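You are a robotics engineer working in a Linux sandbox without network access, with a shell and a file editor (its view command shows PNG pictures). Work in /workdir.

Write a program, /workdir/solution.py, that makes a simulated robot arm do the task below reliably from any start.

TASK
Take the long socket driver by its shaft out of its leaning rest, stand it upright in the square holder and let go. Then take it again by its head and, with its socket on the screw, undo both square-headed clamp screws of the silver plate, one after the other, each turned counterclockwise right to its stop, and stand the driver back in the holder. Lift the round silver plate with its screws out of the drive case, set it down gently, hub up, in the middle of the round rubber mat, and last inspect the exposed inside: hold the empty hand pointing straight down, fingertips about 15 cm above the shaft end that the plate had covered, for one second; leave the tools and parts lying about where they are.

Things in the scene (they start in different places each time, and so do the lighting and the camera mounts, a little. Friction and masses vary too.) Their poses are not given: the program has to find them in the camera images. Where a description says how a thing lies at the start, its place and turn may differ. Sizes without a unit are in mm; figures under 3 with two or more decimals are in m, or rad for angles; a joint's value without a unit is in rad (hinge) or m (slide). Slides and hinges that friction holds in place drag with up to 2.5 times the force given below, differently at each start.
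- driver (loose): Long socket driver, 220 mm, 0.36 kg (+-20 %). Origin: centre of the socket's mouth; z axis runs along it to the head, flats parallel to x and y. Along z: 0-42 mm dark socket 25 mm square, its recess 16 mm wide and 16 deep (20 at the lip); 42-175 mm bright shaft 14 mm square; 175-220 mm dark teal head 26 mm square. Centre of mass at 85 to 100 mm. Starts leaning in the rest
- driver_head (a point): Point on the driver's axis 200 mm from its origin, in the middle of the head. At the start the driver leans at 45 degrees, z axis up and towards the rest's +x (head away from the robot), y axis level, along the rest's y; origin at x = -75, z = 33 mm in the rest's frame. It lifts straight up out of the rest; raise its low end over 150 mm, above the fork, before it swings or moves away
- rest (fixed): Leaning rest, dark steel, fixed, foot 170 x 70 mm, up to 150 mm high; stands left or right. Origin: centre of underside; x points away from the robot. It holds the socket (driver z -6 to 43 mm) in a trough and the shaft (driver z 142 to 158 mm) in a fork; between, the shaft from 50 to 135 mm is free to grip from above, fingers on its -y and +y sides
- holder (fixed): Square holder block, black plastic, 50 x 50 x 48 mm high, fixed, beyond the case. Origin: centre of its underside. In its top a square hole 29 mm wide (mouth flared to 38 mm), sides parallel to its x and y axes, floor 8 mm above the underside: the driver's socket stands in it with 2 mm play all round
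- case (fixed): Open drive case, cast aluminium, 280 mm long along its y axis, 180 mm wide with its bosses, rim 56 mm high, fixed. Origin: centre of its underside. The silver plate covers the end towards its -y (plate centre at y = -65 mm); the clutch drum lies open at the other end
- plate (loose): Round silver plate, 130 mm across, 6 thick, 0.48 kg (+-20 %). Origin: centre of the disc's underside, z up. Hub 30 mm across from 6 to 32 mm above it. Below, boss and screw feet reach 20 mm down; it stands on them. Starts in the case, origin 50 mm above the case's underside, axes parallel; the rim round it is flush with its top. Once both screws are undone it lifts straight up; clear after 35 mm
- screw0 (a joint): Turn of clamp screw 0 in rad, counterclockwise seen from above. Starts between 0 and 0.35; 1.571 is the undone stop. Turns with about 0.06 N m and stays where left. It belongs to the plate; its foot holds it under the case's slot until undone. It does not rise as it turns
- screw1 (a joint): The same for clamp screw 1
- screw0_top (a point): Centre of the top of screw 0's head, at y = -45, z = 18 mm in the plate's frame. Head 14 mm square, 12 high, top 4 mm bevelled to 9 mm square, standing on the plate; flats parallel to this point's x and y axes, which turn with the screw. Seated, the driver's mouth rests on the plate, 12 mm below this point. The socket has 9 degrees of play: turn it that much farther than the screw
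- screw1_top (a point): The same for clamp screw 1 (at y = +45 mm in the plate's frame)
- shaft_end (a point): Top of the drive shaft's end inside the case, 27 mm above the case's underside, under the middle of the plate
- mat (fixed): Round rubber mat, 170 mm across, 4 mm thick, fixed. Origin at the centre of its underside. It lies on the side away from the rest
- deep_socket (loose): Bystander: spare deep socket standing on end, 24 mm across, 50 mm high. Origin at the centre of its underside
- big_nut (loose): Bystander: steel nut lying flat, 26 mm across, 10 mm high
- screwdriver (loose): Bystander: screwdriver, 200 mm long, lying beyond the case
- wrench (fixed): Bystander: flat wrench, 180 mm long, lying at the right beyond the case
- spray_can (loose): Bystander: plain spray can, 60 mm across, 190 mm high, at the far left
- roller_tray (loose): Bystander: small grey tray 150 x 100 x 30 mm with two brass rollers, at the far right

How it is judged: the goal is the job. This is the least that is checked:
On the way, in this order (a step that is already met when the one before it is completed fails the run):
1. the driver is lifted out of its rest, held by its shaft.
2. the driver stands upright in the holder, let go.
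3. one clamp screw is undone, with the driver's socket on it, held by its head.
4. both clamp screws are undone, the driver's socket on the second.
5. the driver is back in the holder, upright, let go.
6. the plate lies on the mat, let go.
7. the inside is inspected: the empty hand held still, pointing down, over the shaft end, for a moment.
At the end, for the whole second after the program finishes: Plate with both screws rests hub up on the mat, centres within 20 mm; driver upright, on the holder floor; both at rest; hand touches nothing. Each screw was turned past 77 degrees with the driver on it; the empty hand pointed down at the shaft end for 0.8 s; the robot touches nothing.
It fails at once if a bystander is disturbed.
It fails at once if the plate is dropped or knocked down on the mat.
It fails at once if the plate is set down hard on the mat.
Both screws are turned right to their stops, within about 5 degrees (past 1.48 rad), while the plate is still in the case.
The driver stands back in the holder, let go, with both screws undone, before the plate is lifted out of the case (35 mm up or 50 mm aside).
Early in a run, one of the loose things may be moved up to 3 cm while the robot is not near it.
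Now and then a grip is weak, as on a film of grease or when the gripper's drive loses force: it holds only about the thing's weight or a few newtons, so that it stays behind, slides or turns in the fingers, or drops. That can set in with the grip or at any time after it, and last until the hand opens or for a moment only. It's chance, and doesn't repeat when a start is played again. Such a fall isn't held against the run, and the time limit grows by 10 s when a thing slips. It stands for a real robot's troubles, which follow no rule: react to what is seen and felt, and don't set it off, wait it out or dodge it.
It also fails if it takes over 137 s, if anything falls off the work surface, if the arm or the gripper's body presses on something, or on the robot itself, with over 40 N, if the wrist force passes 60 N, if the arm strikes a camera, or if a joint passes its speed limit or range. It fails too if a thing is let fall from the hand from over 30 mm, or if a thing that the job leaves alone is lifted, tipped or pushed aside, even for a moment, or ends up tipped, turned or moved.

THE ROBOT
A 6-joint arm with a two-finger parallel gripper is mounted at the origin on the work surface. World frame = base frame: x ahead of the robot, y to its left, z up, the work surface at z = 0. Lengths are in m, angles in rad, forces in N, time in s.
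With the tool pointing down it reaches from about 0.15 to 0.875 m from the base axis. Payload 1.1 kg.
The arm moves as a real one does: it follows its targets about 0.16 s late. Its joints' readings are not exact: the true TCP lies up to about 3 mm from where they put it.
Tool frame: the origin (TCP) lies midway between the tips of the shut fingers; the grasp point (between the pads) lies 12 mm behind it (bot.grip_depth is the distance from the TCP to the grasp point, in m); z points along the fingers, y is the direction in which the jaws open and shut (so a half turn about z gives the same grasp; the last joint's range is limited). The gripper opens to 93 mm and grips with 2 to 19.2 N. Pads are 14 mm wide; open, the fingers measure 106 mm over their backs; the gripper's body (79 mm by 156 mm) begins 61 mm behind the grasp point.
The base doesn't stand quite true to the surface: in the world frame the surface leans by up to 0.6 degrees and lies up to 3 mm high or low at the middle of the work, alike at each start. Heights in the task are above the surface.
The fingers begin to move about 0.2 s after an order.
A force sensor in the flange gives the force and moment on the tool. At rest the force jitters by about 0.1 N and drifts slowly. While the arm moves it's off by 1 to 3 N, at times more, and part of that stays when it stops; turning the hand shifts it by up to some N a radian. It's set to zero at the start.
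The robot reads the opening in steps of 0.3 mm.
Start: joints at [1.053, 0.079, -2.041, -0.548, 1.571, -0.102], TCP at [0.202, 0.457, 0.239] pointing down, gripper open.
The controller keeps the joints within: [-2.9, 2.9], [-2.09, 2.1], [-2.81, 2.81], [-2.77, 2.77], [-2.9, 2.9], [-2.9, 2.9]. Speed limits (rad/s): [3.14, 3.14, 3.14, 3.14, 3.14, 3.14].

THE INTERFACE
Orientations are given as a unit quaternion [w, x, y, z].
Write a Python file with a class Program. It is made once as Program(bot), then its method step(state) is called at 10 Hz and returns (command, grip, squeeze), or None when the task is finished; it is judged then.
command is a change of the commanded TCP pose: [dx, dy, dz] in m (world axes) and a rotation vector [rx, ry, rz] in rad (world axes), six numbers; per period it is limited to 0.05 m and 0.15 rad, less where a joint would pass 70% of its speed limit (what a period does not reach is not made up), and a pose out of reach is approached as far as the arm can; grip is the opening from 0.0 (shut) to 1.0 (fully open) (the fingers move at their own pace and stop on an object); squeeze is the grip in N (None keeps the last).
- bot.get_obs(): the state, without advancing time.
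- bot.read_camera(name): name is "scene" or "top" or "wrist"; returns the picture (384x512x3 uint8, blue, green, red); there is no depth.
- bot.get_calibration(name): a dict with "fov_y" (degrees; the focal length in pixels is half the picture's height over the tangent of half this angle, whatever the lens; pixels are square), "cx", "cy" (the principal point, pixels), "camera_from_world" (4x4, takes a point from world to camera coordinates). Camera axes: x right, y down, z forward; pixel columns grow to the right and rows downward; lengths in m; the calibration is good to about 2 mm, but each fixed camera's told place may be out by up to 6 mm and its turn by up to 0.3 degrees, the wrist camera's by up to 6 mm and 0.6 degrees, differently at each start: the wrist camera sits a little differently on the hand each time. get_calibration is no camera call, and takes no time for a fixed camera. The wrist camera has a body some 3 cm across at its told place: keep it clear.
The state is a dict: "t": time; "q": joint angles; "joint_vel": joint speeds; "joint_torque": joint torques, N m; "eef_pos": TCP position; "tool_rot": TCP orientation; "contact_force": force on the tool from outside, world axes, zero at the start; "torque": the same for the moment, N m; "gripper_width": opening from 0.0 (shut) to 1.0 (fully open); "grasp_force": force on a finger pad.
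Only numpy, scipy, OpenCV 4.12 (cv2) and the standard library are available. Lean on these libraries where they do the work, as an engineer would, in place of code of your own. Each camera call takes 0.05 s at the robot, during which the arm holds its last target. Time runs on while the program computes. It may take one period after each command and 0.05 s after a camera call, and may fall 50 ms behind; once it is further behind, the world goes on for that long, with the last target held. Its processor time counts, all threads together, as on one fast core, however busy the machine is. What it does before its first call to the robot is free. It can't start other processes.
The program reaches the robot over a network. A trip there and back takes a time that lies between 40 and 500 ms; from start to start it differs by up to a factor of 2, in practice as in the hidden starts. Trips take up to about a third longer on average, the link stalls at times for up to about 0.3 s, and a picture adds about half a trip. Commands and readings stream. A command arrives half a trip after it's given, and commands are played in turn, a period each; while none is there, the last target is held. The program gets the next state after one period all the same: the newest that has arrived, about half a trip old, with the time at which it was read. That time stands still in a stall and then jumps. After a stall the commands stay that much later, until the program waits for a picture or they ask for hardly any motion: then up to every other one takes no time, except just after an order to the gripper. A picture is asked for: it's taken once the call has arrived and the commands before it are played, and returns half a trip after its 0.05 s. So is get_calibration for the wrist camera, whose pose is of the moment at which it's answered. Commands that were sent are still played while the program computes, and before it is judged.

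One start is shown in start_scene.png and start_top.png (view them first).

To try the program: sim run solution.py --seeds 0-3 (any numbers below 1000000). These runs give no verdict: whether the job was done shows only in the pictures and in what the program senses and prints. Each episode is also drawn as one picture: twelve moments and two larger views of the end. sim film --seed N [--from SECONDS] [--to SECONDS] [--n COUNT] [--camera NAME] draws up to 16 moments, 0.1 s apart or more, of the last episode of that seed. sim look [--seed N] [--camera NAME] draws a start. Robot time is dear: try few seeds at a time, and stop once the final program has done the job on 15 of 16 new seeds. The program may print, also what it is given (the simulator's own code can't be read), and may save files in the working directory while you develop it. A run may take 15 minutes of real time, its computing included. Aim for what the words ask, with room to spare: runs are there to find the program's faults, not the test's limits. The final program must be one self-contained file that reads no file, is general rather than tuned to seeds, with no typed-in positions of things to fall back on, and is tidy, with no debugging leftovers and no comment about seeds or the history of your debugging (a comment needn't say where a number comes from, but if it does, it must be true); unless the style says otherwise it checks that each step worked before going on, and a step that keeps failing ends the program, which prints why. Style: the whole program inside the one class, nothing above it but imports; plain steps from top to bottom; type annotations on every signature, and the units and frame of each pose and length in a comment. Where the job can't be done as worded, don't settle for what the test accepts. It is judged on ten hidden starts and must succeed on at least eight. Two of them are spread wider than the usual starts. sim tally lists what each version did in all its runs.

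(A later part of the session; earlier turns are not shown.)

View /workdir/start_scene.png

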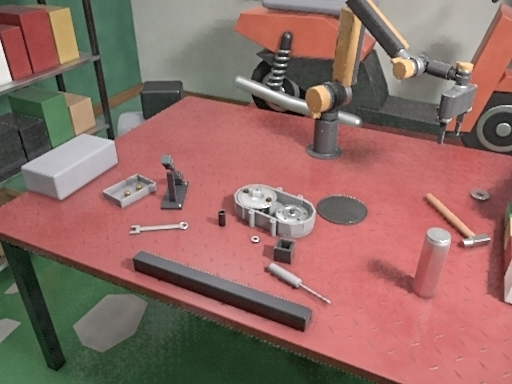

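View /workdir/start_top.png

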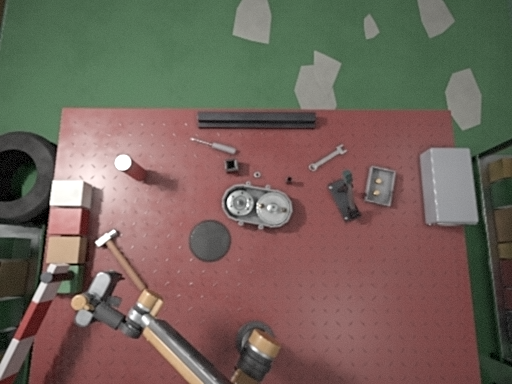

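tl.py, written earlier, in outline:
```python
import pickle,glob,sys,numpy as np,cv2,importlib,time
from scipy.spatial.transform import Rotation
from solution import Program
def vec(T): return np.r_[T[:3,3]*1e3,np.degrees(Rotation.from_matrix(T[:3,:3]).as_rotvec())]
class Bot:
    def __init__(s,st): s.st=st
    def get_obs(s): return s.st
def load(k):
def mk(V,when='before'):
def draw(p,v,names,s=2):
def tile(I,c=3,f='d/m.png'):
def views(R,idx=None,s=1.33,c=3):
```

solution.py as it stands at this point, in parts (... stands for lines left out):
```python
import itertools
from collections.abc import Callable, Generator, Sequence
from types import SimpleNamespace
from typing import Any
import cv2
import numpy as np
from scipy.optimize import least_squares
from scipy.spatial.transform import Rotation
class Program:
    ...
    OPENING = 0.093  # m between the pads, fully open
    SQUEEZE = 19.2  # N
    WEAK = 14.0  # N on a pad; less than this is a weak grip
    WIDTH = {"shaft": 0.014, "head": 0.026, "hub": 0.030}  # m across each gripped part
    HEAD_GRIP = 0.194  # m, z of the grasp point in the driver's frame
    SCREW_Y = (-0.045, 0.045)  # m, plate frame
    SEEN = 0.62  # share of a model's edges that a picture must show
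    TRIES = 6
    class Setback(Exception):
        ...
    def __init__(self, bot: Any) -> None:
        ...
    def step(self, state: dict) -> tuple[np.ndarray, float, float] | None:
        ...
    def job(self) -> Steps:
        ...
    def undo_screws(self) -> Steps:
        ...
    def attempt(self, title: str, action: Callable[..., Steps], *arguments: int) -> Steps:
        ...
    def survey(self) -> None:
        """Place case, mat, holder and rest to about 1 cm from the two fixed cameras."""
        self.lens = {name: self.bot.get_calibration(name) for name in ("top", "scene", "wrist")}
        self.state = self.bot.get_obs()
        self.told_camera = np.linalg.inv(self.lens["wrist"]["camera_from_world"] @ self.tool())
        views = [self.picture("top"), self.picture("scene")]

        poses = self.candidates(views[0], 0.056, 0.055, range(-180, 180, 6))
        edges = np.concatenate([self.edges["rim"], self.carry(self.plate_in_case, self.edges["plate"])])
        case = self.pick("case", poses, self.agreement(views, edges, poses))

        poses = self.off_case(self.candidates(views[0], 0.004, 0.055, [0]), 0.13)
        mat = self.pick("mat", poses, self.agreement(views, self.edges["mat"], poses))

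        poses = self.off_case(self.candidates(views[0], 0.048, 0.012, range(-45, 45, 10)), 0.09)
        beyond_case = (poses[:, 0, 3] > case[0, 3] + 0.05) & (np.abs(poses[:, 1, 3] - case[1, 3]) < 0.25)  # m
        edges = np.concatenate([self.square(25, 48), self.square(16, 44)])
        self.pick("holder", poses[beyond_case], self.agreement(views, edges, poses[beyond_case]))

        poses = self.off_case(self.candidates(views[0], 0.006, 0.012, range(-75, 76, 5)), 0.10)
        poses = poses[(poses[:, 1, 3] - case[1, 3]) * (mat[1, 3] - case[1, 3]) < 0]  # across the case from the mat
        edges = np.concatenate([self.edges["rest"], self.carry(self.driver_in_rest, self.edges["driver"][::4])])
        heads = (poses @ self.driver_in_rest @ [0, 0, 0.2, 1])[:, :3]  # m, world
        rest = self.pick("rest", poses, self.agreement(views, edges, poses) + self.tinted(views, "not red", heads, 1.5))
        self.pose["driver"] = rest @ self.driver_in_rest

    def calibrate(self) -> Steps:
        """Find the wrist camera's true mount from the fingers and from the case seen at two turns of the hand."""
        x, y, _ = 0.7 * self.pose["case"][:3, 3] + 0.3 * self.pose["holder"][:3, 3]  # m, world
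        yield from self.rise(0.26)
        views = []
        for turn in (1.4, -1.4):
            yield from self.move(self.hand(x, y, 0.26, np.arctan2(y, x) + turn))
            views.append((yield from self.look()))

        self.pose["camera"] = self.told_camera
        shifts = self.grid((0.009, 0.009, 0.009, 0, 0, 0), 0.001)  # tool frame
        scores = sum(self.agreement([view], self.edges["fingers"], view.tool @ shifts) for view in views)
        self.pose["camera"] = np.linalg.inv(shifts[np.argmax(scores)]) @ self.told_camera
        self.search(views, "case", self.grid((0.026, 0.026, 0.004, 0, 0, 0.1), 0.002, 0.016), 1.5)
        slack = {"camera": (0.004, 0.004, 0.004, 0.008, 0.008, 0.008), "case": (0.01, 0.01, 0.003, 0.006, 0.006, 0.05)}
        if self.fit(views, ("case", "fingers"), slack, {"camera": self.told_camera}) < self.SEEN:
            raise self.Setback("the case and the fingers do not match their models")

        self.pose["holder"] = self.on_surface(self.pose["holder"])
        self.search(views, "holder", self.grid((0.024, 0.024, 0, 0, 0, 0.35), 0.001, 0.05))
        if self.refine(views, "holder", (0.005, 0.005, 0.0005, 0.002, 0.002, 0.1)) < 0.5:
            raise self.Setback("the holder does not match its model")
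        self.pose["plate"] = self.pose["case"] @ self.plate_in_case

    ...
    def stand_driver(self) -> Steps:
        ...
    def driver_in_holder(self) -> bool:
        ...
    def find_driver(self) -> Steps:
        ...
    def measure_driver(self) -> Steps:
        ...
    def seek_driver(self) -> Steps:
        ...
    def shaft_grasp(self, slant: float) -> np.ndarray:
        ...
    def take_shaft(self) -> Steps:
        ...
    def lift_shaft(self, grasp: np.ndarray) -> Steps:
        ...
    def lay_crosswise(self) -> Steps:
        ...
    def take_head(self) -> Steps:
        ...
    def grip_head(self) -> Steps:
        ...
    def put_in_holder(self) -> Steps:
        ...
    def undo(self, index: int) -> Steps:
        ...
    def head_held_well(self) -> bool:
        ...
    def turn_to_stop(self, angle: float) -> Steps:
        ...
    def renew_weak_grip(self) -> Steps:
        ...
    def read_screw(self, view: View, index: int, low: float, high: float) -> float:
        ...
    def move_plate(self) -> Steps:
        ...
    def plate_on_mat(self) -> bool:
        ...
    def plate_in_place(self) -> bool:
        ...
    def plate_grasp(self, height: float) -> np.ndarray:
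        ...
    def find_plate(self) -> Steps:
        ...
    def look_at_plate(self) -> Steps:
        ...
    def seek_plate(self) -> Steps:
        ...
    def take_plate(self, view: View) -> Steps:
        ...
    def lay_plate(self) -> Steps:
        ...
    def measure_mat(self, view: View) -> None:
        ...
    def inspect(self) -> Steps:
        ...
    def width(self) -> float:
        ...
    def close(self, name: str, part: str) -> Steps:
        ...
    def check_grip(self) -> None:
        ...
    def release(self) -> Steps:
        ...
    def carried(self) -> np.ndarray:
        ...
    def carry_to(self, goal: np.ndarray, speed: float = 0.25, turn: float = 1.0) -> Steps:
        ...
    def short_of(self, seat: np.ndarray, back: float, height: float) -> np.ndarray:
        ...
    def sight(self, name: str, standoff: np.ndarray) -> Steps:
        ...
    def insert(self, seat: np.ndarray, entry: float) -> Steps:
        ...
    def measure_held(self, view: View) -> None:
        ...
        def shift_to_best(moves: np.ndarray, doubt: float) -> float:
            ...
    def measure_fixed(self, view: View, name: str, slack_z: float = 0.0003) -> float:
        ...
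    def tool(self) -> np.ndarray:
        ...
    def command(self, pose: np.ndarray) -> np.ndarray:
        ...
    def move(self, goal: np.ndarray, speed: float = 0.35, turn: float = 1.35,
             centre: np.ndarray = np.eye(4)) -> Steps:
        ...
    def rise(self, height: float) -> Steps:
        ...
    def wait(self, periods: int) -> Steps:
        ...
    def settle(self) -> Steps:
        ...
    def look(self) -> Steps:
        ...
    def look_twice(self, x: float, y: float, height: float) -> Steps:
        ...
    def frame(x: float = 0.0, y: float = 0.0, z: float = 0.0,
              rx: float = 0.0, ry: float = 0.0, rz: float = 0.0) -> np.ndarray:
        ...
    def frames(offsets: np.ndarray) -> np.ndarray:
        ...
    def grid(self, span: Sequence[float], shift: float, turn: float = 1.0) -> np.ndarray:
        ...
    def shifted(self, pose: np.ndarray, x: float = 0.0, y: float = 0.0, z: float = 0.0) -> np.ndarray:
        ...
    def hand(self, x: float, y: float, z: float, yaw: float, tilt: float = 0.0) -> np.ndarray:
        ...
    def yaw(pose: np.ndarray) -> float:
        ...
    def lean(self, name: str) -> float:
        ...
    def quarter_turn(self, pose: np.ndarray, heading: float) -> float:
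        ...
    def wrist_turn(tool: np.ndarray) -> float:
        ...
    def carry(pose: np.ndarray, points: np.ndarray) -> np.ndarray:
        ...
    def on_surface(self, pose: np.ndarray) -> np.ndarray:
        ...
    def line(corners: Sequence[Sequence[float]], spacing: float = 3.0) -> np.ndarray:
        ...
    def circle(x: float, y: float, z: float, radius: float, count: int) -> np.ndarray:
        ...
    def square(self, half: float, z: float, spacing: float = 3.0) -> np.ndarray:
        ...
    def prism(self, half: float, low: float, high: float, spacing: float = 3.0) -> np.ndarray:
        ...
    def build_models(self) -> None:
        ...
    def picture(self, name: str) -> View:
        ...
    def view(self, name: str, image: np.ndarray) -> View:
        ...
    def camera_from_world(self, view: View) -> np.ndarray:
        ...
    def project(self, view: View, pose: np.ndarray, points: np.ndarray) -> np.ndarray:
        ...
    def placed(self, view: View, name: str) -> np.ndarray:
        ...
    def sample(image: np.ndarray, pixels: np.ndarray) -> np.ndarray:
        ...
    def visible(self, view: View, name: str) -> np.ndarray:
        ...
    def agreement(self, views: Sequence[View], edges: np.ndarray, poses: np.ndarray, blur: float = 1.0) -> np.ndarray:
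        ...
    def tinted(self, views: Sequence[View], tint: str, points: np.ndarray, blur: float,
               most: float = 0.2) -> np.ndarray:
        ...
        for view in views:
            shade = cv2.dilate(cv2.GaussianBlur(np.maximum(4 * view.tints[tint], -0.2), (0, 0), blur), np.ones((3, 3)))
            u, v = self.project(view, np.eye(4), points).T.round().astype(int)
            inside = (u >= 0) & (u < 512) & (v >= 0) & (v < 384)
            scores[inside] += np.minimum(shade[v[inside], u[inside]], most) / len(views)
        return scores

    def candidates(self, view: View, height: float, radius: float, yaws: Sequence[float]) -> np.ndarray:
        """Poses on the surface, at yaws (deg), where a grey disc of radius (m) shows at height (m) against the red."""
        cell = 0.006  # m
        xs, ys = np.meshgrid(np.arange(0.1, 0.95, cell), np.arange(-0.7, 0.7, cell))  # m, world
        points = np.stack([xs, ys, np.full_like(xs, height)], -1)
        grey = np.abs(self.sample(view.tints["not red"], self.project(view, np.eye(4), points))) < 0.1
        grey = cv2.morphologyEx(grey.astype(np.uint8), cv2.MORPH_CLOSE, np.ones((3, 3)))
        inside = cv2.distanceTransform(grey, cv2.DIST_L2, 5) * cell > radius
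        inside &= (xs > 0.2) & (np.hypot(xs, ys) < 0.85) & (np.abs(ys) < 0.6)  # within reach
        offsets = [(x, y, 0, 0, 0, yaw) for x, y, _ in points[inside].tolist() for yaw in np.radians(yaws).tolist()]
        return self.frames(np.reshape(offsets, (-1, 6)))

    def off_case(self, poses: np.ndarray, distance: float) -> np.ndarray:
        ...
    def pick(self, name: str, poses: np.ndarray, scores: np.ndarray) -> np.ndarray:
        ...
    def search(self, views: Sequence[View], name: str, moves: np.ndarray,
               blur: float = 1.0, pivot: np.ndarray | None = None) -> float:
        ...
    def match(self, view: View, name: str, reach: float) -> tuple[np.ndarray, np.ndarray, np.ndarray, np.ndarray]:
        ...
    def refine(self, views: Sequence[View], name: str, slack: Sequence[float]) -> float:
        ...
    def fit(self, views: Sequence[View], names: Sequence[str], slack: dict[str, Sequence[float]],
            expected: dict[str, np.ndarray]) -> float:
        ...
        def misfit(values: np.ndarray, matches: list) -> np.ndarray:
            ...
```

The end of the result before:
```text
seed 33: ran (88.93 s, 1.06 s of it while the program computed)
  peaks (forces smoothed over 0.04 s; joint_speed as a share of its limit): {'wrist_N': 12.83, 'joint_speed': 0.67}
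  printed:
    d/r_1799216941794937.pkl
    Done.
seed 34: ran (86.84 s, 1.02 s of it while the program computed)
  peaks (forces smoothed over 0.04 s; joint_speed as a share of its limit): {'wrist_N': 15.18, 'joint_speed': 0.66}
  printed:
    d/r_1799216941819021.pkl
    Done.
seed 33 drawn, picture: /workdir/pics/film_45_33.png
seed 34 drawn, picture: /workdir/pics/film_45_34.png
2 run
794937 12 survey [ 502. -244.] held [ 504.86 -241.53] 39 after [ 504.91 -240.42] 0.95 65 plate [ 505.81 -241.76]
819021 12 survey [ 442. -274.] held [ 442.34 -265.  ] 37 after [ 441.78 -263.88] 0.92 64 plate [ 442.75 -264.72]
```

```bash
cd /workdir && sim run solution.py --seeds 100-103
```

```text
seed 100: ran (2.73 s, 0.08 s of it while the program computed)
  peaks (forces smoothed over 0.04 s; joint_speed as a share of its limit): {'wrist_N': 0.04, 'joint_speed': 0.0}
  printed:
    Stopped: the holder was not found in the fixed cameras' pictures.
seed 101: ran (88.96 s, 1.04 s of it while the program computed)
  peaks (forces smoothed over 0.04 s; joint_speed as a share of its limit): {'wrist_N': 14.61, 'joint_speed': 0.67}
  printed:
    Done.
seed 102: ran (95.86 s, 1.1 s of it while the program computed)
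  peaks (forces smoothed over 0.04 s; joint_speed as a share of its limit): {'wrist_N': 13.67, 'joint_speed': 0.67}
  printed:
    Done.
seed 103: ran (92.92 s, 1.01 s of it while the program computed)
  peaks (forces smoothed over 0.04 s; joint_speed as a share of its limit): {'wrist_N': 10.72, 'joint_speed': 0.66}
  printed:
    Done.
seed 101 drawn, picture: /workdir/pics/film_49_101.png
seed 102 drawn, picture: /workdir/pics/film_49_102.png
seed 103 drawn, picture: /workdir/pics/film_49_103.png
4 run
```

```bash
cd /workdir && mkdir -p sv && cat > probe3.py <<'E'
import pickle,time
class Program:
    def __init__(s,bot): s.bot=bot
    def step(s,st):
        b=s.bot
        pickle.dump(dict(state=st,lens={n:b.get_calibration(n) for n in('top','scene')},im={n:b.read_camera(n) for n in('top','scene')}),open('sv/%d.pkl'%time.time_ns(),'wb'))
E
sim run probe3.py --seeds 100 | tail -3; mv sv/*.pkl sv/0_100.pkl; sim run probe3.py --seeds 200-247 | grep -c ran; cat > t17.py <<'E'
from tl import *
class B(Bot):
    def __init__(s,D): s.st=D['state'];s.D=D
    def get_calibration(s,n): return s.D['lens'].get(n,s.D['lens']['top'])
    def read_camera(s,n): return s.D['im'][n]
class P(Program):
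    def pick(s,name,poses,scores):
        if len(poses):
            k=scores.argmax();far=np.linalg.norm((poses-poses[k])[:,:2,3],axis=1)>.025
            if name=='case': far|=(poses[:,:3,0]@poses[k,:3,0])<.9
            s.log.append(f"{name} {poses[k,0,3]*1e3:4.0f} {poses[k,1,3]*1e3:4.0f} {np.degrees(s.yaw(poses[k])):4.0f} [{scores[k]:.2f} {scores[far].max() if far.any() else 0:.2f}]")
        return super().pick(name,poses,scores)
I=[]
for n,f in enumerate(sorted(glob.glob('sv/*.pkl'))):
    D=pickle.load(open(f,'rb'));p=P(B(D));p.log=[]
    try: p.survey()
    except RuntimeError as e: p.log.append('FAIL')
    print(f'{n:2}',' | '.join(p.log))
    if str(n) in sys.argv[1:]:
        for c in('top','scene'):
            v=p.view(c,D['im'][c]);o=cv2.resize(D['im'][c],None,fx=2,fy=2,interpolation=cv2.INTER_CUBIC)
            for name,e in(('case','rim'),('mat','mat'),('holder','holder'),('rest','rest')):
                if name in p.pose:
                    for u in p.project(v,p.pose[name],p.edges[e][::2,0]): cv2.circle(o,tuple(np.round(u*2+.5).astype(int)),1,(0,255,255),-1)
            I.append(o)
if I: tile(I,2)
E
python3 t17.py 0
```

View /workdir/d/m.png

```text
seed 100: ran (2.32 s)
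  peaks (forces smoothed over 0.04 s; joint_speed as a share of its limit): {'wrist_N': 0.04, 'joint_speed': 0.0}
1 run
48
 0 case  514  -28  -12 [0.38 0.33] | mat  448  284    0 [0.68 0.30] | holder  682 -250  -15 [0.06 0.00] | FAIL
 1 case  466   86   -6 [0.32 0.29] | mat  358 -226    0 [0.64 0.26] | holder  634  164    5 [0.33 0.13] | rest  418  404   30 [0.35 0.22]
 2 case  448  -16   -6 [0.39 0.33] | mat  472  344    0 [0.72 0.27] | holder  622   62    5 [0.46 0.19] | rest  544 -274   10 [0.45 0.26]
 3 case  454   32    0 [0.42 0.36] | mat  484  410    0 [0.69 0.34] | holder  616   86   -5 [0.45 0.07] | rest  394 -298    5 [0.45 0.22]
 4 case  484   26    6 [0.40 0.34] | mat  520  302    0 [0.73 0.30] | holder  664   98   15 [0.53 0.12] | rest  388 -400  -40 [0.53 0.35]
 5 case  544    2   -6 [0.40 0.36] | mat  430  398    0 [0.73 0.28] | holder  712   26    5 [0.47 0.18] | rest  490 -232   10 [0.40 0.19]
 6 case  448  -58   -6 [0.38 0.34] | mat  526  224    0 [0.75 0.25] | holder  616   50    5 [0.46 0.12] | rest  382 -292   25 [0.41 0.23]
 7 case  400 -112    6 [0.39 0.35] | mat  496 -352    0 [0.70 0.33] | holder  568  -46   -5 [0.38 0.15] | rest  424  272   10 [0.42 0.24]
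 8 case  496   62   -6 [0.46 0.38] | mat  586  296    0 [0.70 0.32] | holder  658  110    5 [0.48 0.12] | rest  532 -268    0 [0.37 0.15]
 9 case  472  -22    0 [0.39 0.34] | mat  430 -322    0 [0.72 0.29] | holder  628   38   15 [0.43 0.12] | rest  508  194   15 [0.38 0.22]
10 case  520   14  -12 [0.38 0.31] | mat  532  272    0 [0.71 0.32] | holder  688   74    5 [0.48 0.11] | rest  454 -250  -10 [0.33 0.10]
11 case  430  -82    6 [0.38 0.35] | mat  400 -346    0 [0.65 0.32] | holder  604  -46    5 [0.35 0.10] | rest  526  200   10 [0.35 0.19]
12 case  520  -40    6 [0.40 0.32] | mat  484 -310    0 [0.71 0.28] | holder  700   62    5 [0.47 0.15] | rest  592  206  -20 [0.39 0.14]
13 case  520   56    6 [0.34 0.30] | mat  508 -394    0 [0.70 0.26] | holder  682  146  -25 [0.11 0.10] | FAIL
14 case  460   26    0 [0.35 0.29] | mat  352  272    0 [0.61 0.27] | holder  622  110   -5 [0.14 0.10] | FAIL
15 case  442   -4   12 [0.41 0.32] | mat  472  266    0 [0.70 0.21] | holder  616   68   15 [0.29 0.11] | rest  436 -274   20 [0.32 0.16]
16 case  514   74   12 [0.38 0.32] | mat  382  350    0 [0.65 0.35] | holder  688  176   -5 [0.42 0.11] | rest  472 -304    5 [0.36 0.19]
17 case  460 -106    6 [0.37 0.30] | mat  442 -382    0 [0.69 0.27] | holder  628  -22    5 [0.44 0.10] | rest  430  218  -25 [0.46 0.29]
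18 case  436  -28    6 [0.41 0.35] | mat  490 -280    0 [0.65 0.30] | holder  598   -4    5 [0.46 0.15] | rest  484  326   25 [0.43 0.25]
19 case  490   68    6 [0.40 0.35] | mat  424 -208    0 [0.74 0.32] | holder  652   98   15 [0.49 0.11] | rest  436  344   25 [0.44 0.32]
20 case  418   44   12 [0.44 0.36] | mat  406 -214    0 [0.69 0.32] | holder  580  116    5 [0.43 0.16] | rest  412  254   -5 [0.28 0.10]
21 case  496 -112   12 [0.41 0.33] | mat  562 -376    0 [0.69 0.25] | holder  550 -316  -35 [0.13 0.13] | FAIL
22 case  526   38    6 [0.39 0.31] | mat  376  332    0 [0.61 0.29] | holder  700  122   15 [0.42 0.16] | rest  490 -220   20 [0.30 0.15]
23 case  550    8   -6 [0.40 0.34] | mat  466  248    0 [0.75 0.30] | holder  718   44   -5 [0.49 0.10] | rest  388 -382  -45 [0.52 0.38]
24 case  418   86   12 [0.40 0.34] | mat  496  320    0 [0.73 0.26] | holder  490  314  -35 [0.12 0.12] | FAIL
25 case  430   32  -12 [0.41 0.32] | mat  376  386    0 [0.69 0.24] | holder  592  104  -35 [0.01 0.00] | FAIL
26 case  472   44   -6 [0.43 0.34] | mat  382  374    0 [0.64 0.32] | holder  652  140   -5 [0.47 0.11] | rest  538 -370  -10 [0.44 0.23]
27 case  514  110   -6 [0.44 0.35] | mat  514  374    0 [0.73 0.26] | holder  682  194    5 [0.48 0.13] | rest  394 -280  -15 [0.35 0.09]
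28 case  478   -4   12 [0.36 0.32] | mat  520 -292    0 [0.67 0.29] | holder  568  236    5 [0.14 0.12] | FAIL
29 case  520   20   -6 [0.39 0.33] | mat  502  380    0 [0.62 0.31] | holder  688  110   -5 [0.46 0.18] | rest  496 -184   -5 [0.33 0.15]
30 case  526  -70   -6 [0.37 0.32] | mat  370 -394    0 [0.66 0.27] | holder  682  -46    5 [0.35 0.11] | rest  562  362  -20 [0.40 0.15]
31 case  424  -94   12 [0.40 0.31] | mat  592  284    0 [0.74 0.32] | holder  604   -4   -5 [0.43 0.09] | rest  430 -352  -25 [0.44 0.28]
32 case  460   92    0 [0.39 0.34] | mat  472  356    0 [0.78 0.33] | holder  514  302    5 [0.12 0.12] | FAIL
33 case  520   26   -6 [0.40 0.32] | mat  466  290    0 [0.72 0.29] | holder  694  104    5 [0.39 0.13] | rest  448 -346  -10 [0.43 0.18]
34 case  430  -70    0 [0.35 0.31] | mat  580  188    0 [0.73 0.28] | holder  604  -46    5 [0.39 0.14] | rest  526 -346   25 [0.36 0.19]
35 case  466   80   -6 [0.40 0.34] | mat  484  398    0 [0.71 0.33] | holder  634  170    5 [0.41 0.16] | rest  382 -250   30 [0.34 0.20]
36 case  430  -88  -12 [0.35 0.31] | mat  478  176    0 [0.69 0.28] | holder  592  -28    5 [0.38 0.11] | rest  424 -346   -5 [0.35 0.20]
37 case  430   26    6 [0.40 0.33] | mat  532 -220    0 [0.66 0.30] | holder  598   80    5 [0.42 0.13] | rest  562  332    5 [0.41 0.29]
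38 case  460  -28   12 [0.34 0.29] | mat  454  296    0 [0.71 0.28] | holder  628   38    5 [0.41 0.12] | rest  490 -334   15 [0.40 0.24]
39 case  412   20    6 [0.38 0.31] | mat  418  338    0 [0.72 0.31] | holder  592   50   15 [0.44 0.11] | rest  520 -382  -15 [0.37 0.18]
40 case  496   62    0 [0.36 0.31] | mat  436 -190    0 [0.67 0.31] | holder  682  116    5 [0.49 0.10] | rest  454  320    0 [0.49 0.28]
41 case  520   26    0 [0.38 0.32] | mat  574  290    0 [0.69 0.31] | holder  688  128   15 [0.47 0.12] | rest  412 -208   20 [0.41 0.27]
42 case  538   50  -12 [0.42 0.36] | mat  448  338    0 [0.72 0.31] | holder  712  116   15 [0.52 0.09] | rest  400 -334  -15 [0.42 0.20]
43 case  472  -22    0 [0.35 0.30] | mat  544 -298    0 [0.71 0.28] | holder  646   50   -5 [0.42 0.20] | rest  544  176  -10 [0.41 0.20]
44 case  526   38   12 [0.41 0.35] | mat  550 -346    0 [0.72 0.34] | holder  706   62    5 [0.40 0.11] | rest  418  374  -20 [0.40 0.19]
45 case  520   80    6 [0.42 0.37] | mat  496  374    0 [0.73 0.30] | holder  694  140   15 [0.52 0.12] | rest  448 -346    5 [0.37 0.21]
46 case  478  104  -12 [0.37 0.31] | mat  490 -166    0 [0.66 0.26] | holder  532 -142   25 [0.05 0.00] | FAIL
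47 case  478   32    6 [0.43 0.35] | mat  514 -286    0 [0.74 0.30] | holder  646   92    5 [0.49 0.11] | rest  514  398   45 [0.37 0.20]
48 case  544   26    0 [0.41 0.34] | mat  376  308    0 [0.72 0.32] | holder  700   98   15 [0.42 0.13] | rest  454 -310    0 [0.48 0.22]
```

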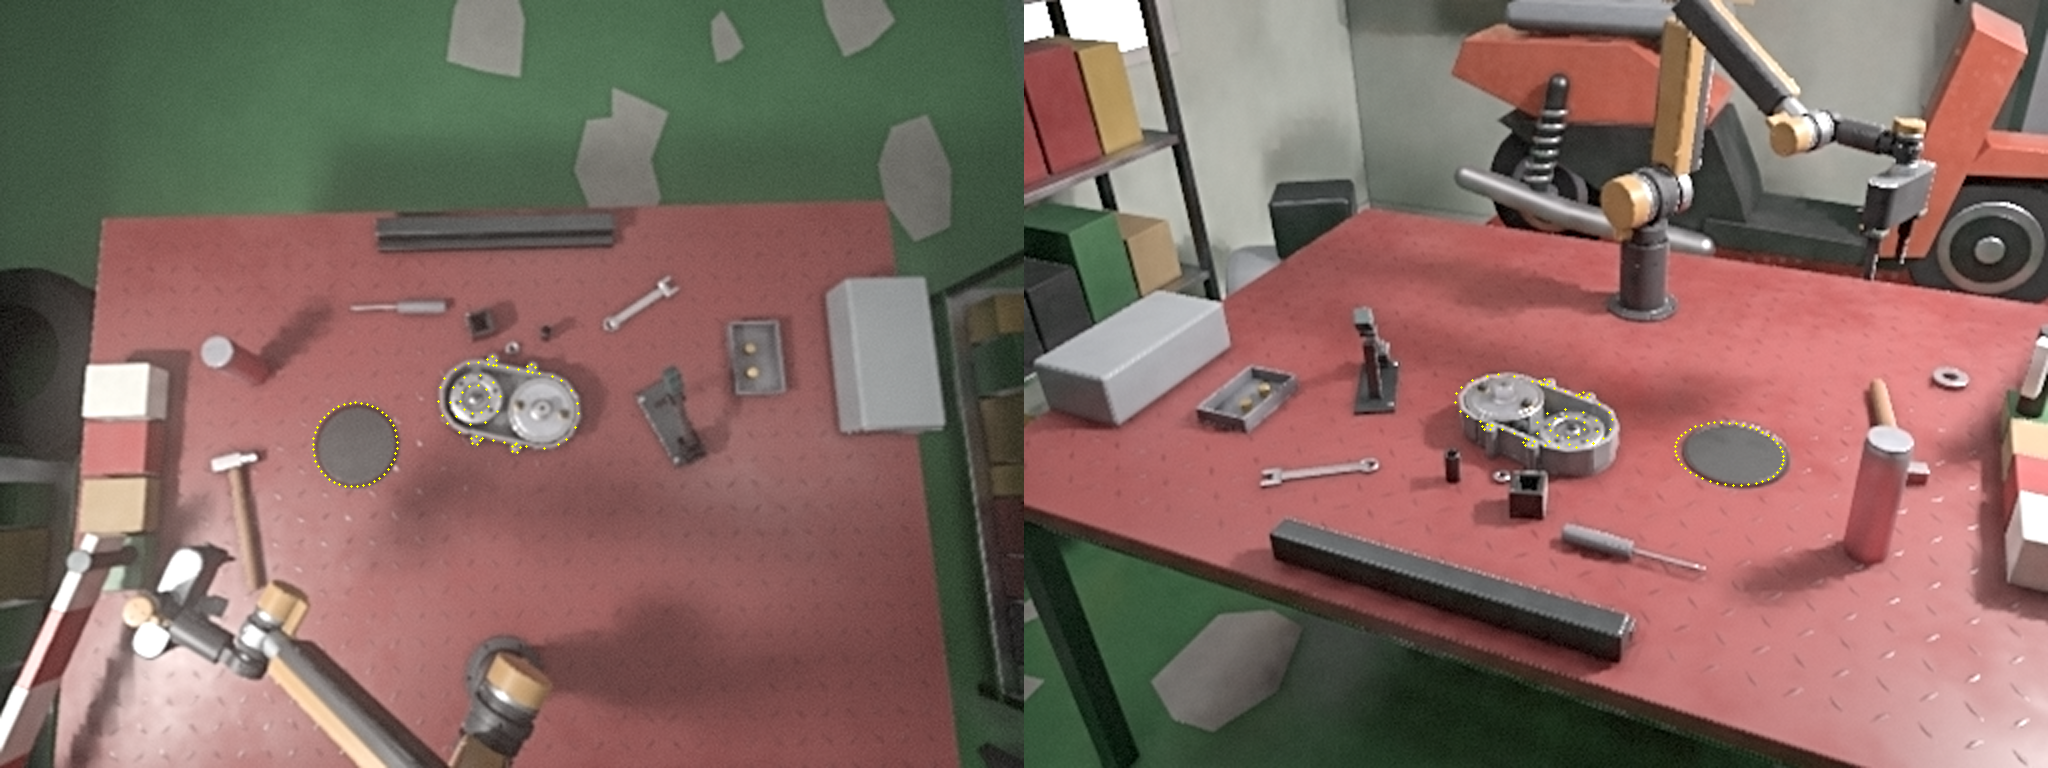

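```bash
cd /workdir && grep -n "def candidates" -A14 solution.py && cat > ed.py <<'E'
s=open('solution.py').read()
def rep(a,b,n=1):
    global s
    assert s.count(a)==n,(a,s.count(a)); s=s.replace(a,b)
def between(a,b,new):
    global s
    i=s.index(a);j=s.index(b,i); s=s[:i]+new+s[j:]
between('''        poses = self.candidates(views[0], 0.056''','''        edges = np.concatenate([self.edges["rest"]''','''        xs, ys = np.meshgrid(np.arange(0.2, 0.85, self.CELL), np.arange(-0.6, 0.6, self.CELL))  # m, world: in reach
        spots = np.dstack([xs, ys])

        poses = self.standing(spots[self.grey_discs(views[0], spots, 0.056)], range(-180, 180, 6))
        edges = np.concatenate([self.edges["rim"], self.carry(self.plate_in_case, self.edges["plate"])])
        case = self.pick("case", poses, self.agreement(views, edges, poses))
        x, y, _ = self.carry(np.linalg.inv(case), np.dstack([xs, ys, 0 * xs])).transpose(2, 0, 1)  # m, case frame
        off_case = np.hypot(x, y - y.clip(-0.066, 0.066)) - 0.075  # m from its wall

        poses = self.standing(spots[self.grey_discs(views[0], spots, 0.004) & (off_case > 0.055)], [0])
        mat = self.pick("mat", poses, self.agreement(views, self.edges["mat"], poses))

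        beyond_case = (xs > case[0, 3] + 0.05) & (np.abs(ys - case[1, 3]) < 0.2) & (off_case > 0.02)  # m
        poses = self.standing(spots[beyond_case], range(-45, 45, 10))
        edges = np.concatenate([self.square(25, 48), self.square(16, 44)])
        self.pick("holder", poses, self.agreement(views, edges, poses))

        away_from_mat = ((ys - case[1, 3]) * np.sign(case[1, 3] - mat[1, 3]) > 0.1) & (off_case > 0.025)  # m
        poses = self.standing(spots[away_from_mat & (xs < 0.75)], range(-75, 76, 5))
''')
between('    def candidates(','    def pick(','''    def grey_discs(self, view: View, spots: np.ndarray, height: float) -> np.ndarray:
        """Which of a grid of spots (m, world) show a grey disc 11 cm across at height (m) against the red surface."""
        points = np.insert(spots, 2, height, axis=2)
        tint = self.sample(view.tints["not red"], self.project(view, np.eye(4), points))
        grey = cv2.morphologyEx((tint > np.median(tint) / 2).astype(np.uint8), cv2.MORPH_CLOSE, np.ones((3, 3)))
        return cv2.distanceTransform(np.pad(grey, 1), cv2.DIST_L2, 5)[1:-1, 1:-1] * self.CELL > 0.055

    def standing(self, spots: np.ndarray, yaws: Sequence[float]) -> np.ndarray:
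        """The poses on the surface at spots (m, world), each at all yaws (deg)."""
        poses = np.tile([self.frame(rz=yaw) for yaw in np.radians(yaws)], (len(spots), 1, 1, 1))
        poses[:, :, :2, 3] = spots[:, None]
        return poses.reshape(-1, 4, 4)

''')
rep('''    TRIES = 6''','''    CELL = 0.006  # m between the spots that are tried in the fixed cameras
    TRIES = 6''')
rep('''        self.search(views, "case", self.grid((0.026, 0.026, 0.004, 0, 0, 0.1), 0.002, 0.016), 1.5)
''','''        moves = self.grid((0.026, 0.026, 0.004, 0, 0, 0.1), 0.002, 0.016)
        self.search(views, "case", np.concatenate([moves, moves @ self.frame(rz=np.pi)]), 1.5)  # either end first
''')
open('solution.py','w').write(s)
E
python3 ed.py; time python3 t17.py
```

```text
925:    def candidates(self, view: View, height: float, radius: float, yaws: Sequence[float]) -> np.ndarray:
926-        """Poses on the surface, at yaws (deg), where a grey disc of radius (m) shows at height (m) against the red."""
927-        cell = 0.006  # m
928-        xs, ys = np.meshgrid(np.arange(0.1, 0.95, cell), np.arange(-0.7, 0.7, cell))  # m, world
929-        points = np.stack([xs, ys, np.full_like(xs, height)], -1)
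930-        grey = np.abs(self.sample(view.tints["not red"], self.project(view, np.eye(4), points))) < 0.1
931-        grey = cv2.morphologyEx(grey.astype(np.uint8), cv2.MORPH_CLOSE, np.ones((3, 3)))
932-        inside = cv2.distanceTransform(grey, cv2.DIST_L2, 5) * cell > radius
933-        inside &= (xs > 0.2) & (np.hypot(xs, ys) < 0.85) & (np.abs(ys) < 0.6)  # within reach
934-        offsets = [(x, y, 0, 0, 0, yaw) for x, y, _ in points[inside].tolist() for yaw in np.radians(yaws).tolist()]
935-        return self.frames(np.reshape(offsets, (-1, 6)))
936-
937-    def off_case(self, poses: np.ndarray, distance: float) -> np.ndarray:
938-        """The poses that lie more than distance (m) from the line between the centres of plate and drum."""
939-        x, y, _ = self.carry(np.linalg.inv(self.pose["case"]), poses[:, :3, 3]).T  # m, case frame
 0 case  512  -24  -12 [0.37 0.33] | mat  446  288    0 [0.67 0.36] | holder  686   30   15 [0.36 0.25] | rest  476 -354   30 [0.28 0.16]
 1 case  464   84   -6 [0.33 0.30] | mat  356 -228    0 [0.63 0.30] | holder  638  168    5 [0.35 0.22] | rest  416  402   30 [0.35 0.26]
 2 case  452  -12   -6 [0.40 0.33] | mat  470  342    0 [0.71 0.30] | holder  620   60    5 [0.45 0.26] | rest  548 -270   10 [0.45 0.26]
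 3 case  458   30    0 [0.42 0.36] | mat  482  408    0 [0.68 0.34] | holder  614   84   -5 [0.44 0.24] | rest  392 -300    5 [0.45 0.27]
 4 case  482   24    6 [0.42 0.34] | mat  524  306    0 [0.75 0.33] | holder  662  102   15 [0.53 0.31] | rest  386 -402  -35 [0.53 0.35]
 5 case  542    0   -6 [0.41 0.36] | mat  428  396    0 [0.73 0.32] | holder  716   30    5 [0.44 0.27] | rest  488 -234   10 [0.40 0.26]
 6 case  446  -54   -6 [0.40 0.34] | mat  530  222    0 [0.77 0.26] | holder  614   48    5 [0.49 0.25] | rest  380 -294   25 [0.41 0.26]
 7 case  404 -108    0 [0.40 0.36] | mat  494 -354    0 [0.72 0.30] | holder  566  -42   -5 [0.38 0.19] | rest  422  270   10 [0.40 0.20]
 8 case  494   60   -6 [0.45 0.38] | mat  584  294    0 [0.72 0.29] | holder  656  108    5 [0.47 0.24] | rest  536 -270    0 [0.35 0.17]
 9 case  470  -24    0 [0.40 0.34] | mat  428 -318    0 [0.70 0.30] | holder  626   36   15 [0.41 0.24] | rest  512  198   10 [0.38 0.24]
10 case  518   12  -12 [0.38 0.31] | mat  536  270    0 [0.72 0.28] | holder  686   72    5 [0.47 0.21] | rest  458 -252  -10 [0.33 0.14]
11 case  428  -78    6 [0.38 0.35] | mat  398 -348    0 [0.65 0.30] | holder  608  -48    5 [0.35 0.26] | rest  524  198   10 [0.37 0.21]
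12 case  518  -42    6 [0.40 0.31] | mat  482 -312    0 [0.71 0.26] | holder  698   60    5 [0.46 0.25] | rest  596  210  -20 [0.40 0.25]
13 case  524   54    6 [0.33 0.30] | mat  506 -396    0 [0.71 0.26] | holder  692  162    5 [0.43 0.27] | rest  446  252   20 [0.26 0.13]
14 case  458   30    0 [0.36 0.29] | mat  350  270    0 [0.61 0.26] | holder  638  108   15 [0.36 0.25] | rest  464 -216   30 [0.29 0.19]
15 case  446    0   12 [0.40 0.33] | mat  470  264    0 [0.70 0.19] | holder  626   72   15 [0.43 0.23] | rest  434 -276   20 [0.32 0.17]
16 case  518   78   12 [0.38 0.32] | mat  386  348    0 [0.64 0.35] | holder  692  180   -5 [0.41 0.23] | rest  470 -306    5 [0.38 0.23]
17 case  464 -102    0 [0.36 0.30] | mat  446 -384    0 [0.69 0.29] | holder  632  -24    5 [0.43 0.20] | rest  428  222  -25 [0.46 0.31]
18 case  440  -30    6 [0.41 0.34] | mat  488 -282    0 [0.65 0.31] | holder  596   -6    5 [0.43 0.24] | rest  482  324   25 [0.43 0.32]
19 case  488   72    6 [0.38 0.35] | mat  428 -204    0 [0.75 0.31] | holder  650   96   15 [0.49 0.29] | rest  440  342   25 [0.45 0.28]
20 case  422   48   12 [0.43 0.35] | mat  410 -216    0 [0.68 0.24] | holder  578  120    5 [0.42 0.24] | rest  404  252    0 [0.28 0.14]
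21 case  494 -108   12 [0.41 0.33] | mat  560 -372    0 [0.69 0.30] | holder  662   -6    5 [0.49 0.23] | rest  434  204  -25 [0.39 0.21]
22 case  524   36    6 [0.40 0.32] | mat  374  330    0 [0.61 0.20] | holder  698  120   15 [0.42 0.26] | rest  482 -222   15 [0.30 0.14]
23 case  554    6   -6 [0.42 0.34] | mat  464  246    0 [0.73 0.31] | holder  716   48   -5 [0.48 0.23] | rest  386 -384  -45 [0.52 0.37]
24 case  416   90   12 [0.39 0.33] | mat  494  324    0 [0.73 0.33] | holder  596  150    5 [0.48 0.24] | rest  476 -234  -15 [0.39 0.23]
25 case  434   36  -12 [0.41 0.33] | mat  380  384    0 [0.68 0.28] | holder  608  120   15 [0.43 0.26] | rest  500 -390    5 [0.36 0.16]
26 case  470   42   -6 [0.42 0.33] | mat  380  372    0 [0.66 0.31] | holder  650  138   -5 [0.47 0.21] | rest  536 -366  -10 [0.45 0.28]
27 case  512  108   -6 [0.42 0.34] | mat  512  372    0 [0.73 0.28] | holder  686  192    5 [0.49 0.28] | rest  392 -282  -15 [0.33 0.16]
28 case  476   -6   12 [0.35 0.32] | mat  518 -294    0 [0.67 0.28] | holder  644   18   15 [0.40 0.24] | rest  530  288  -25 [0.35 0.19]
29 case  518   18   -6 [0.39 0.32] | mat  506  378    0 [0.63 0.31] | holder  686  114   -5 [0.46 0.23] | rest  494 -186   -5 [0.33 0.16]
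30 case  524  -72   -6 [0.37 0.32] | mat  368 -390    0 [0.66 0.27] | holder  686  -42    5 [0.39 0.23] | rest  566  360  -20 [0.39 0.16]
31 case  422  -96   12 [0.39 0.31] | mat  596  288    0 [0.73 0.32] | holder  602   -6   -5 [0.44 0.21] | rest  434 -348  -25 [0.45 0.24]
32 case  458   90    0 [0.38 0.33] | mat  470  354    0 [0.79 0.31] | holder  626  162   15 [0.48 0.25] | rest  476 -216    0 [0.41 0.22]
33 case  518   30   -6 [0.40 0.33] | mat  464  288    0 [0.73 0.29] | holder  692  102    5 [0.39 0.24] | rest  446 -348  -10 [0.43 0.28]
34 case  428  -72    0 [0.36 0.31] | mat  578  192    0 [0.73 0.27] | holder  602  -48    5 [0.40 0.20] | rest  524 -348   25 [0.36 0.20]
35 case  470   84   -6 [0.40 0.34] | mat  482  402    0 [0.71 0.33] | holder  638  168    5 [0.40 0.26] | rest  386 -246   30 [0.34 0.24]
36 case  428  -84  -12 [0.37 0.32] | mat  476  174    0 [0.70 0.25] | holder  596  -24    5 [0.38 0.24] | rest  428 -342   -5 [0.33 0.20]
37 case  428   24    6 [0.38 0.33] | mat  536 -216    0 [0.67 0.30] | holder  602   78    5 [0.43 0.24] | rest  572  336    5 [0.39 0.28]
38 case  458  -30   12 [0.34 0.29] | mat  452  294    0 [0.70 0.29] | holder  632   36    5 [0.41 0.27] | rest  494 -330   15 [0.40 0.23]
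39 case  410   18    6 [0.38 0.31] | mat  416  342    0 [0.73 0.27] | holder  590   48   15 [0.45 0.23] | rest  524 -384  -15 [0.37 0.21]
40 case  500   60    0 [0.36 0.31] | mat  434 -192    0 [0.69 0.28] | holder  680  114    5 [0.48 0.28] | rest  452  318    0 [0.48 0.29]
41 case  524   30    0 [0.39 0.32] | mat  578  288    0 [0.71 0.28] | holder  686  132   15 [0.46 0.28] | rest  416 -210   20 [0.42 0.25]
42 case  536   48  -12 [0.41 0.35] | mat  452  336    0 [0.73 0.29] | holder  716  120   15 [0.50 0.23] | rest  398 -330  -15 [0.42 0.29]
43 case  470  -18    0 [0.35 0.29] | mat  542 -294    0 [0.70 0.29] | holder  644   48   -5 [0.41 0.22] | rest  542  174  -10 [0.43 0.21]
44 case  530   36   12 [0.42 0.34] | mat  548 -348    0 [0.74 0.33] | holder  704   66    5 [0.46 0.23] | rest  416  372  -15 [0.40 0.20]
45 case  518   78    6 [0.43 0.37] | mat  500  378    0 [0.74 0.31] | holder  692  138   15 [0.50 0.27] | rest  452 -342    5 [0.37 0.19]
46 case  476  102  -12 [0.37 0.30] | mat  488 -168    0 [0.67 0.27] | holder  650  138    5 [0.44 0.25] | rest  440  354    5 [0.33 0.17]
47 case  476   36    6 [0.43 0.36] | mat  512 -282    0 [0.76 0.30] | holder  644   96    5 [0.49 0.28] | rest  512  396   45 [0.36 0.23]
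48 case  542   30    0 [0.40 0.33] | mat  380  306    0 [0.72 0.31] | holder  704  102   15 [0.45 0.25] | rest  452 -306    0 [0.47 0.28]

real	0m35.263s
user	1m55.094s
sys	0m1.139s
```

```bash
cd /workdir && cat > t18.py <<'E'
from tl import *
exec(open('t17.py').read().split('I=[]')[0])
M=[]
for n,f in enumerate(sorted(glob.glob('sv/*.pkl'))):
    D=pickle.load(open(f,'rb'));p=P(B(D));p.log=[]
    pk=p.pick
    class Stop(Exception): pass
    def pick(name,poses,sc):
        r=pk(name,poses,sc)
        if name=='holder':
            vs=[p.view(c,D['im'][c]) for c in('top','scene')];far=np.linalg.norm((poses-r)[:,:2,3],axis=1)>.025
            dark=0
            for v in vs:
                g=cv2.GaussianBlur(v.colour.mean(2),(0,0),1.5);b=p.sample(g,p.project(v,np.eye(4),poses[:,:3,3]+[0,0,.046]).reshape(-1,9,2)).ravel();dark=dark+(1-b/np.median(b)).clip(0,1)/2
            full=p.agreement(vs,p.edges['holder'],poses)
            M.append([s[~far].max()-s[far].max() for s in(sc,full,sc+.3*dark,full+.3*dark,sc+.5*dark)]);raise Stop
        return r
    p.pick=pick
    try:p.survey()
    except Stop: pass
M=np.array(M);print(M.min(0),M.mean(0))
E
OMP_NUM_THREADS=1 python3 t18.py; OMP_NUM_THREADS=1 python3 t17.py 13 14 20 >/dev/null
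```

View /workdir/d/m.png

```text
[0.1  0.08 0.18 0.2  0.24] [0.19 0.2  0.31 0.31 0.38]
```

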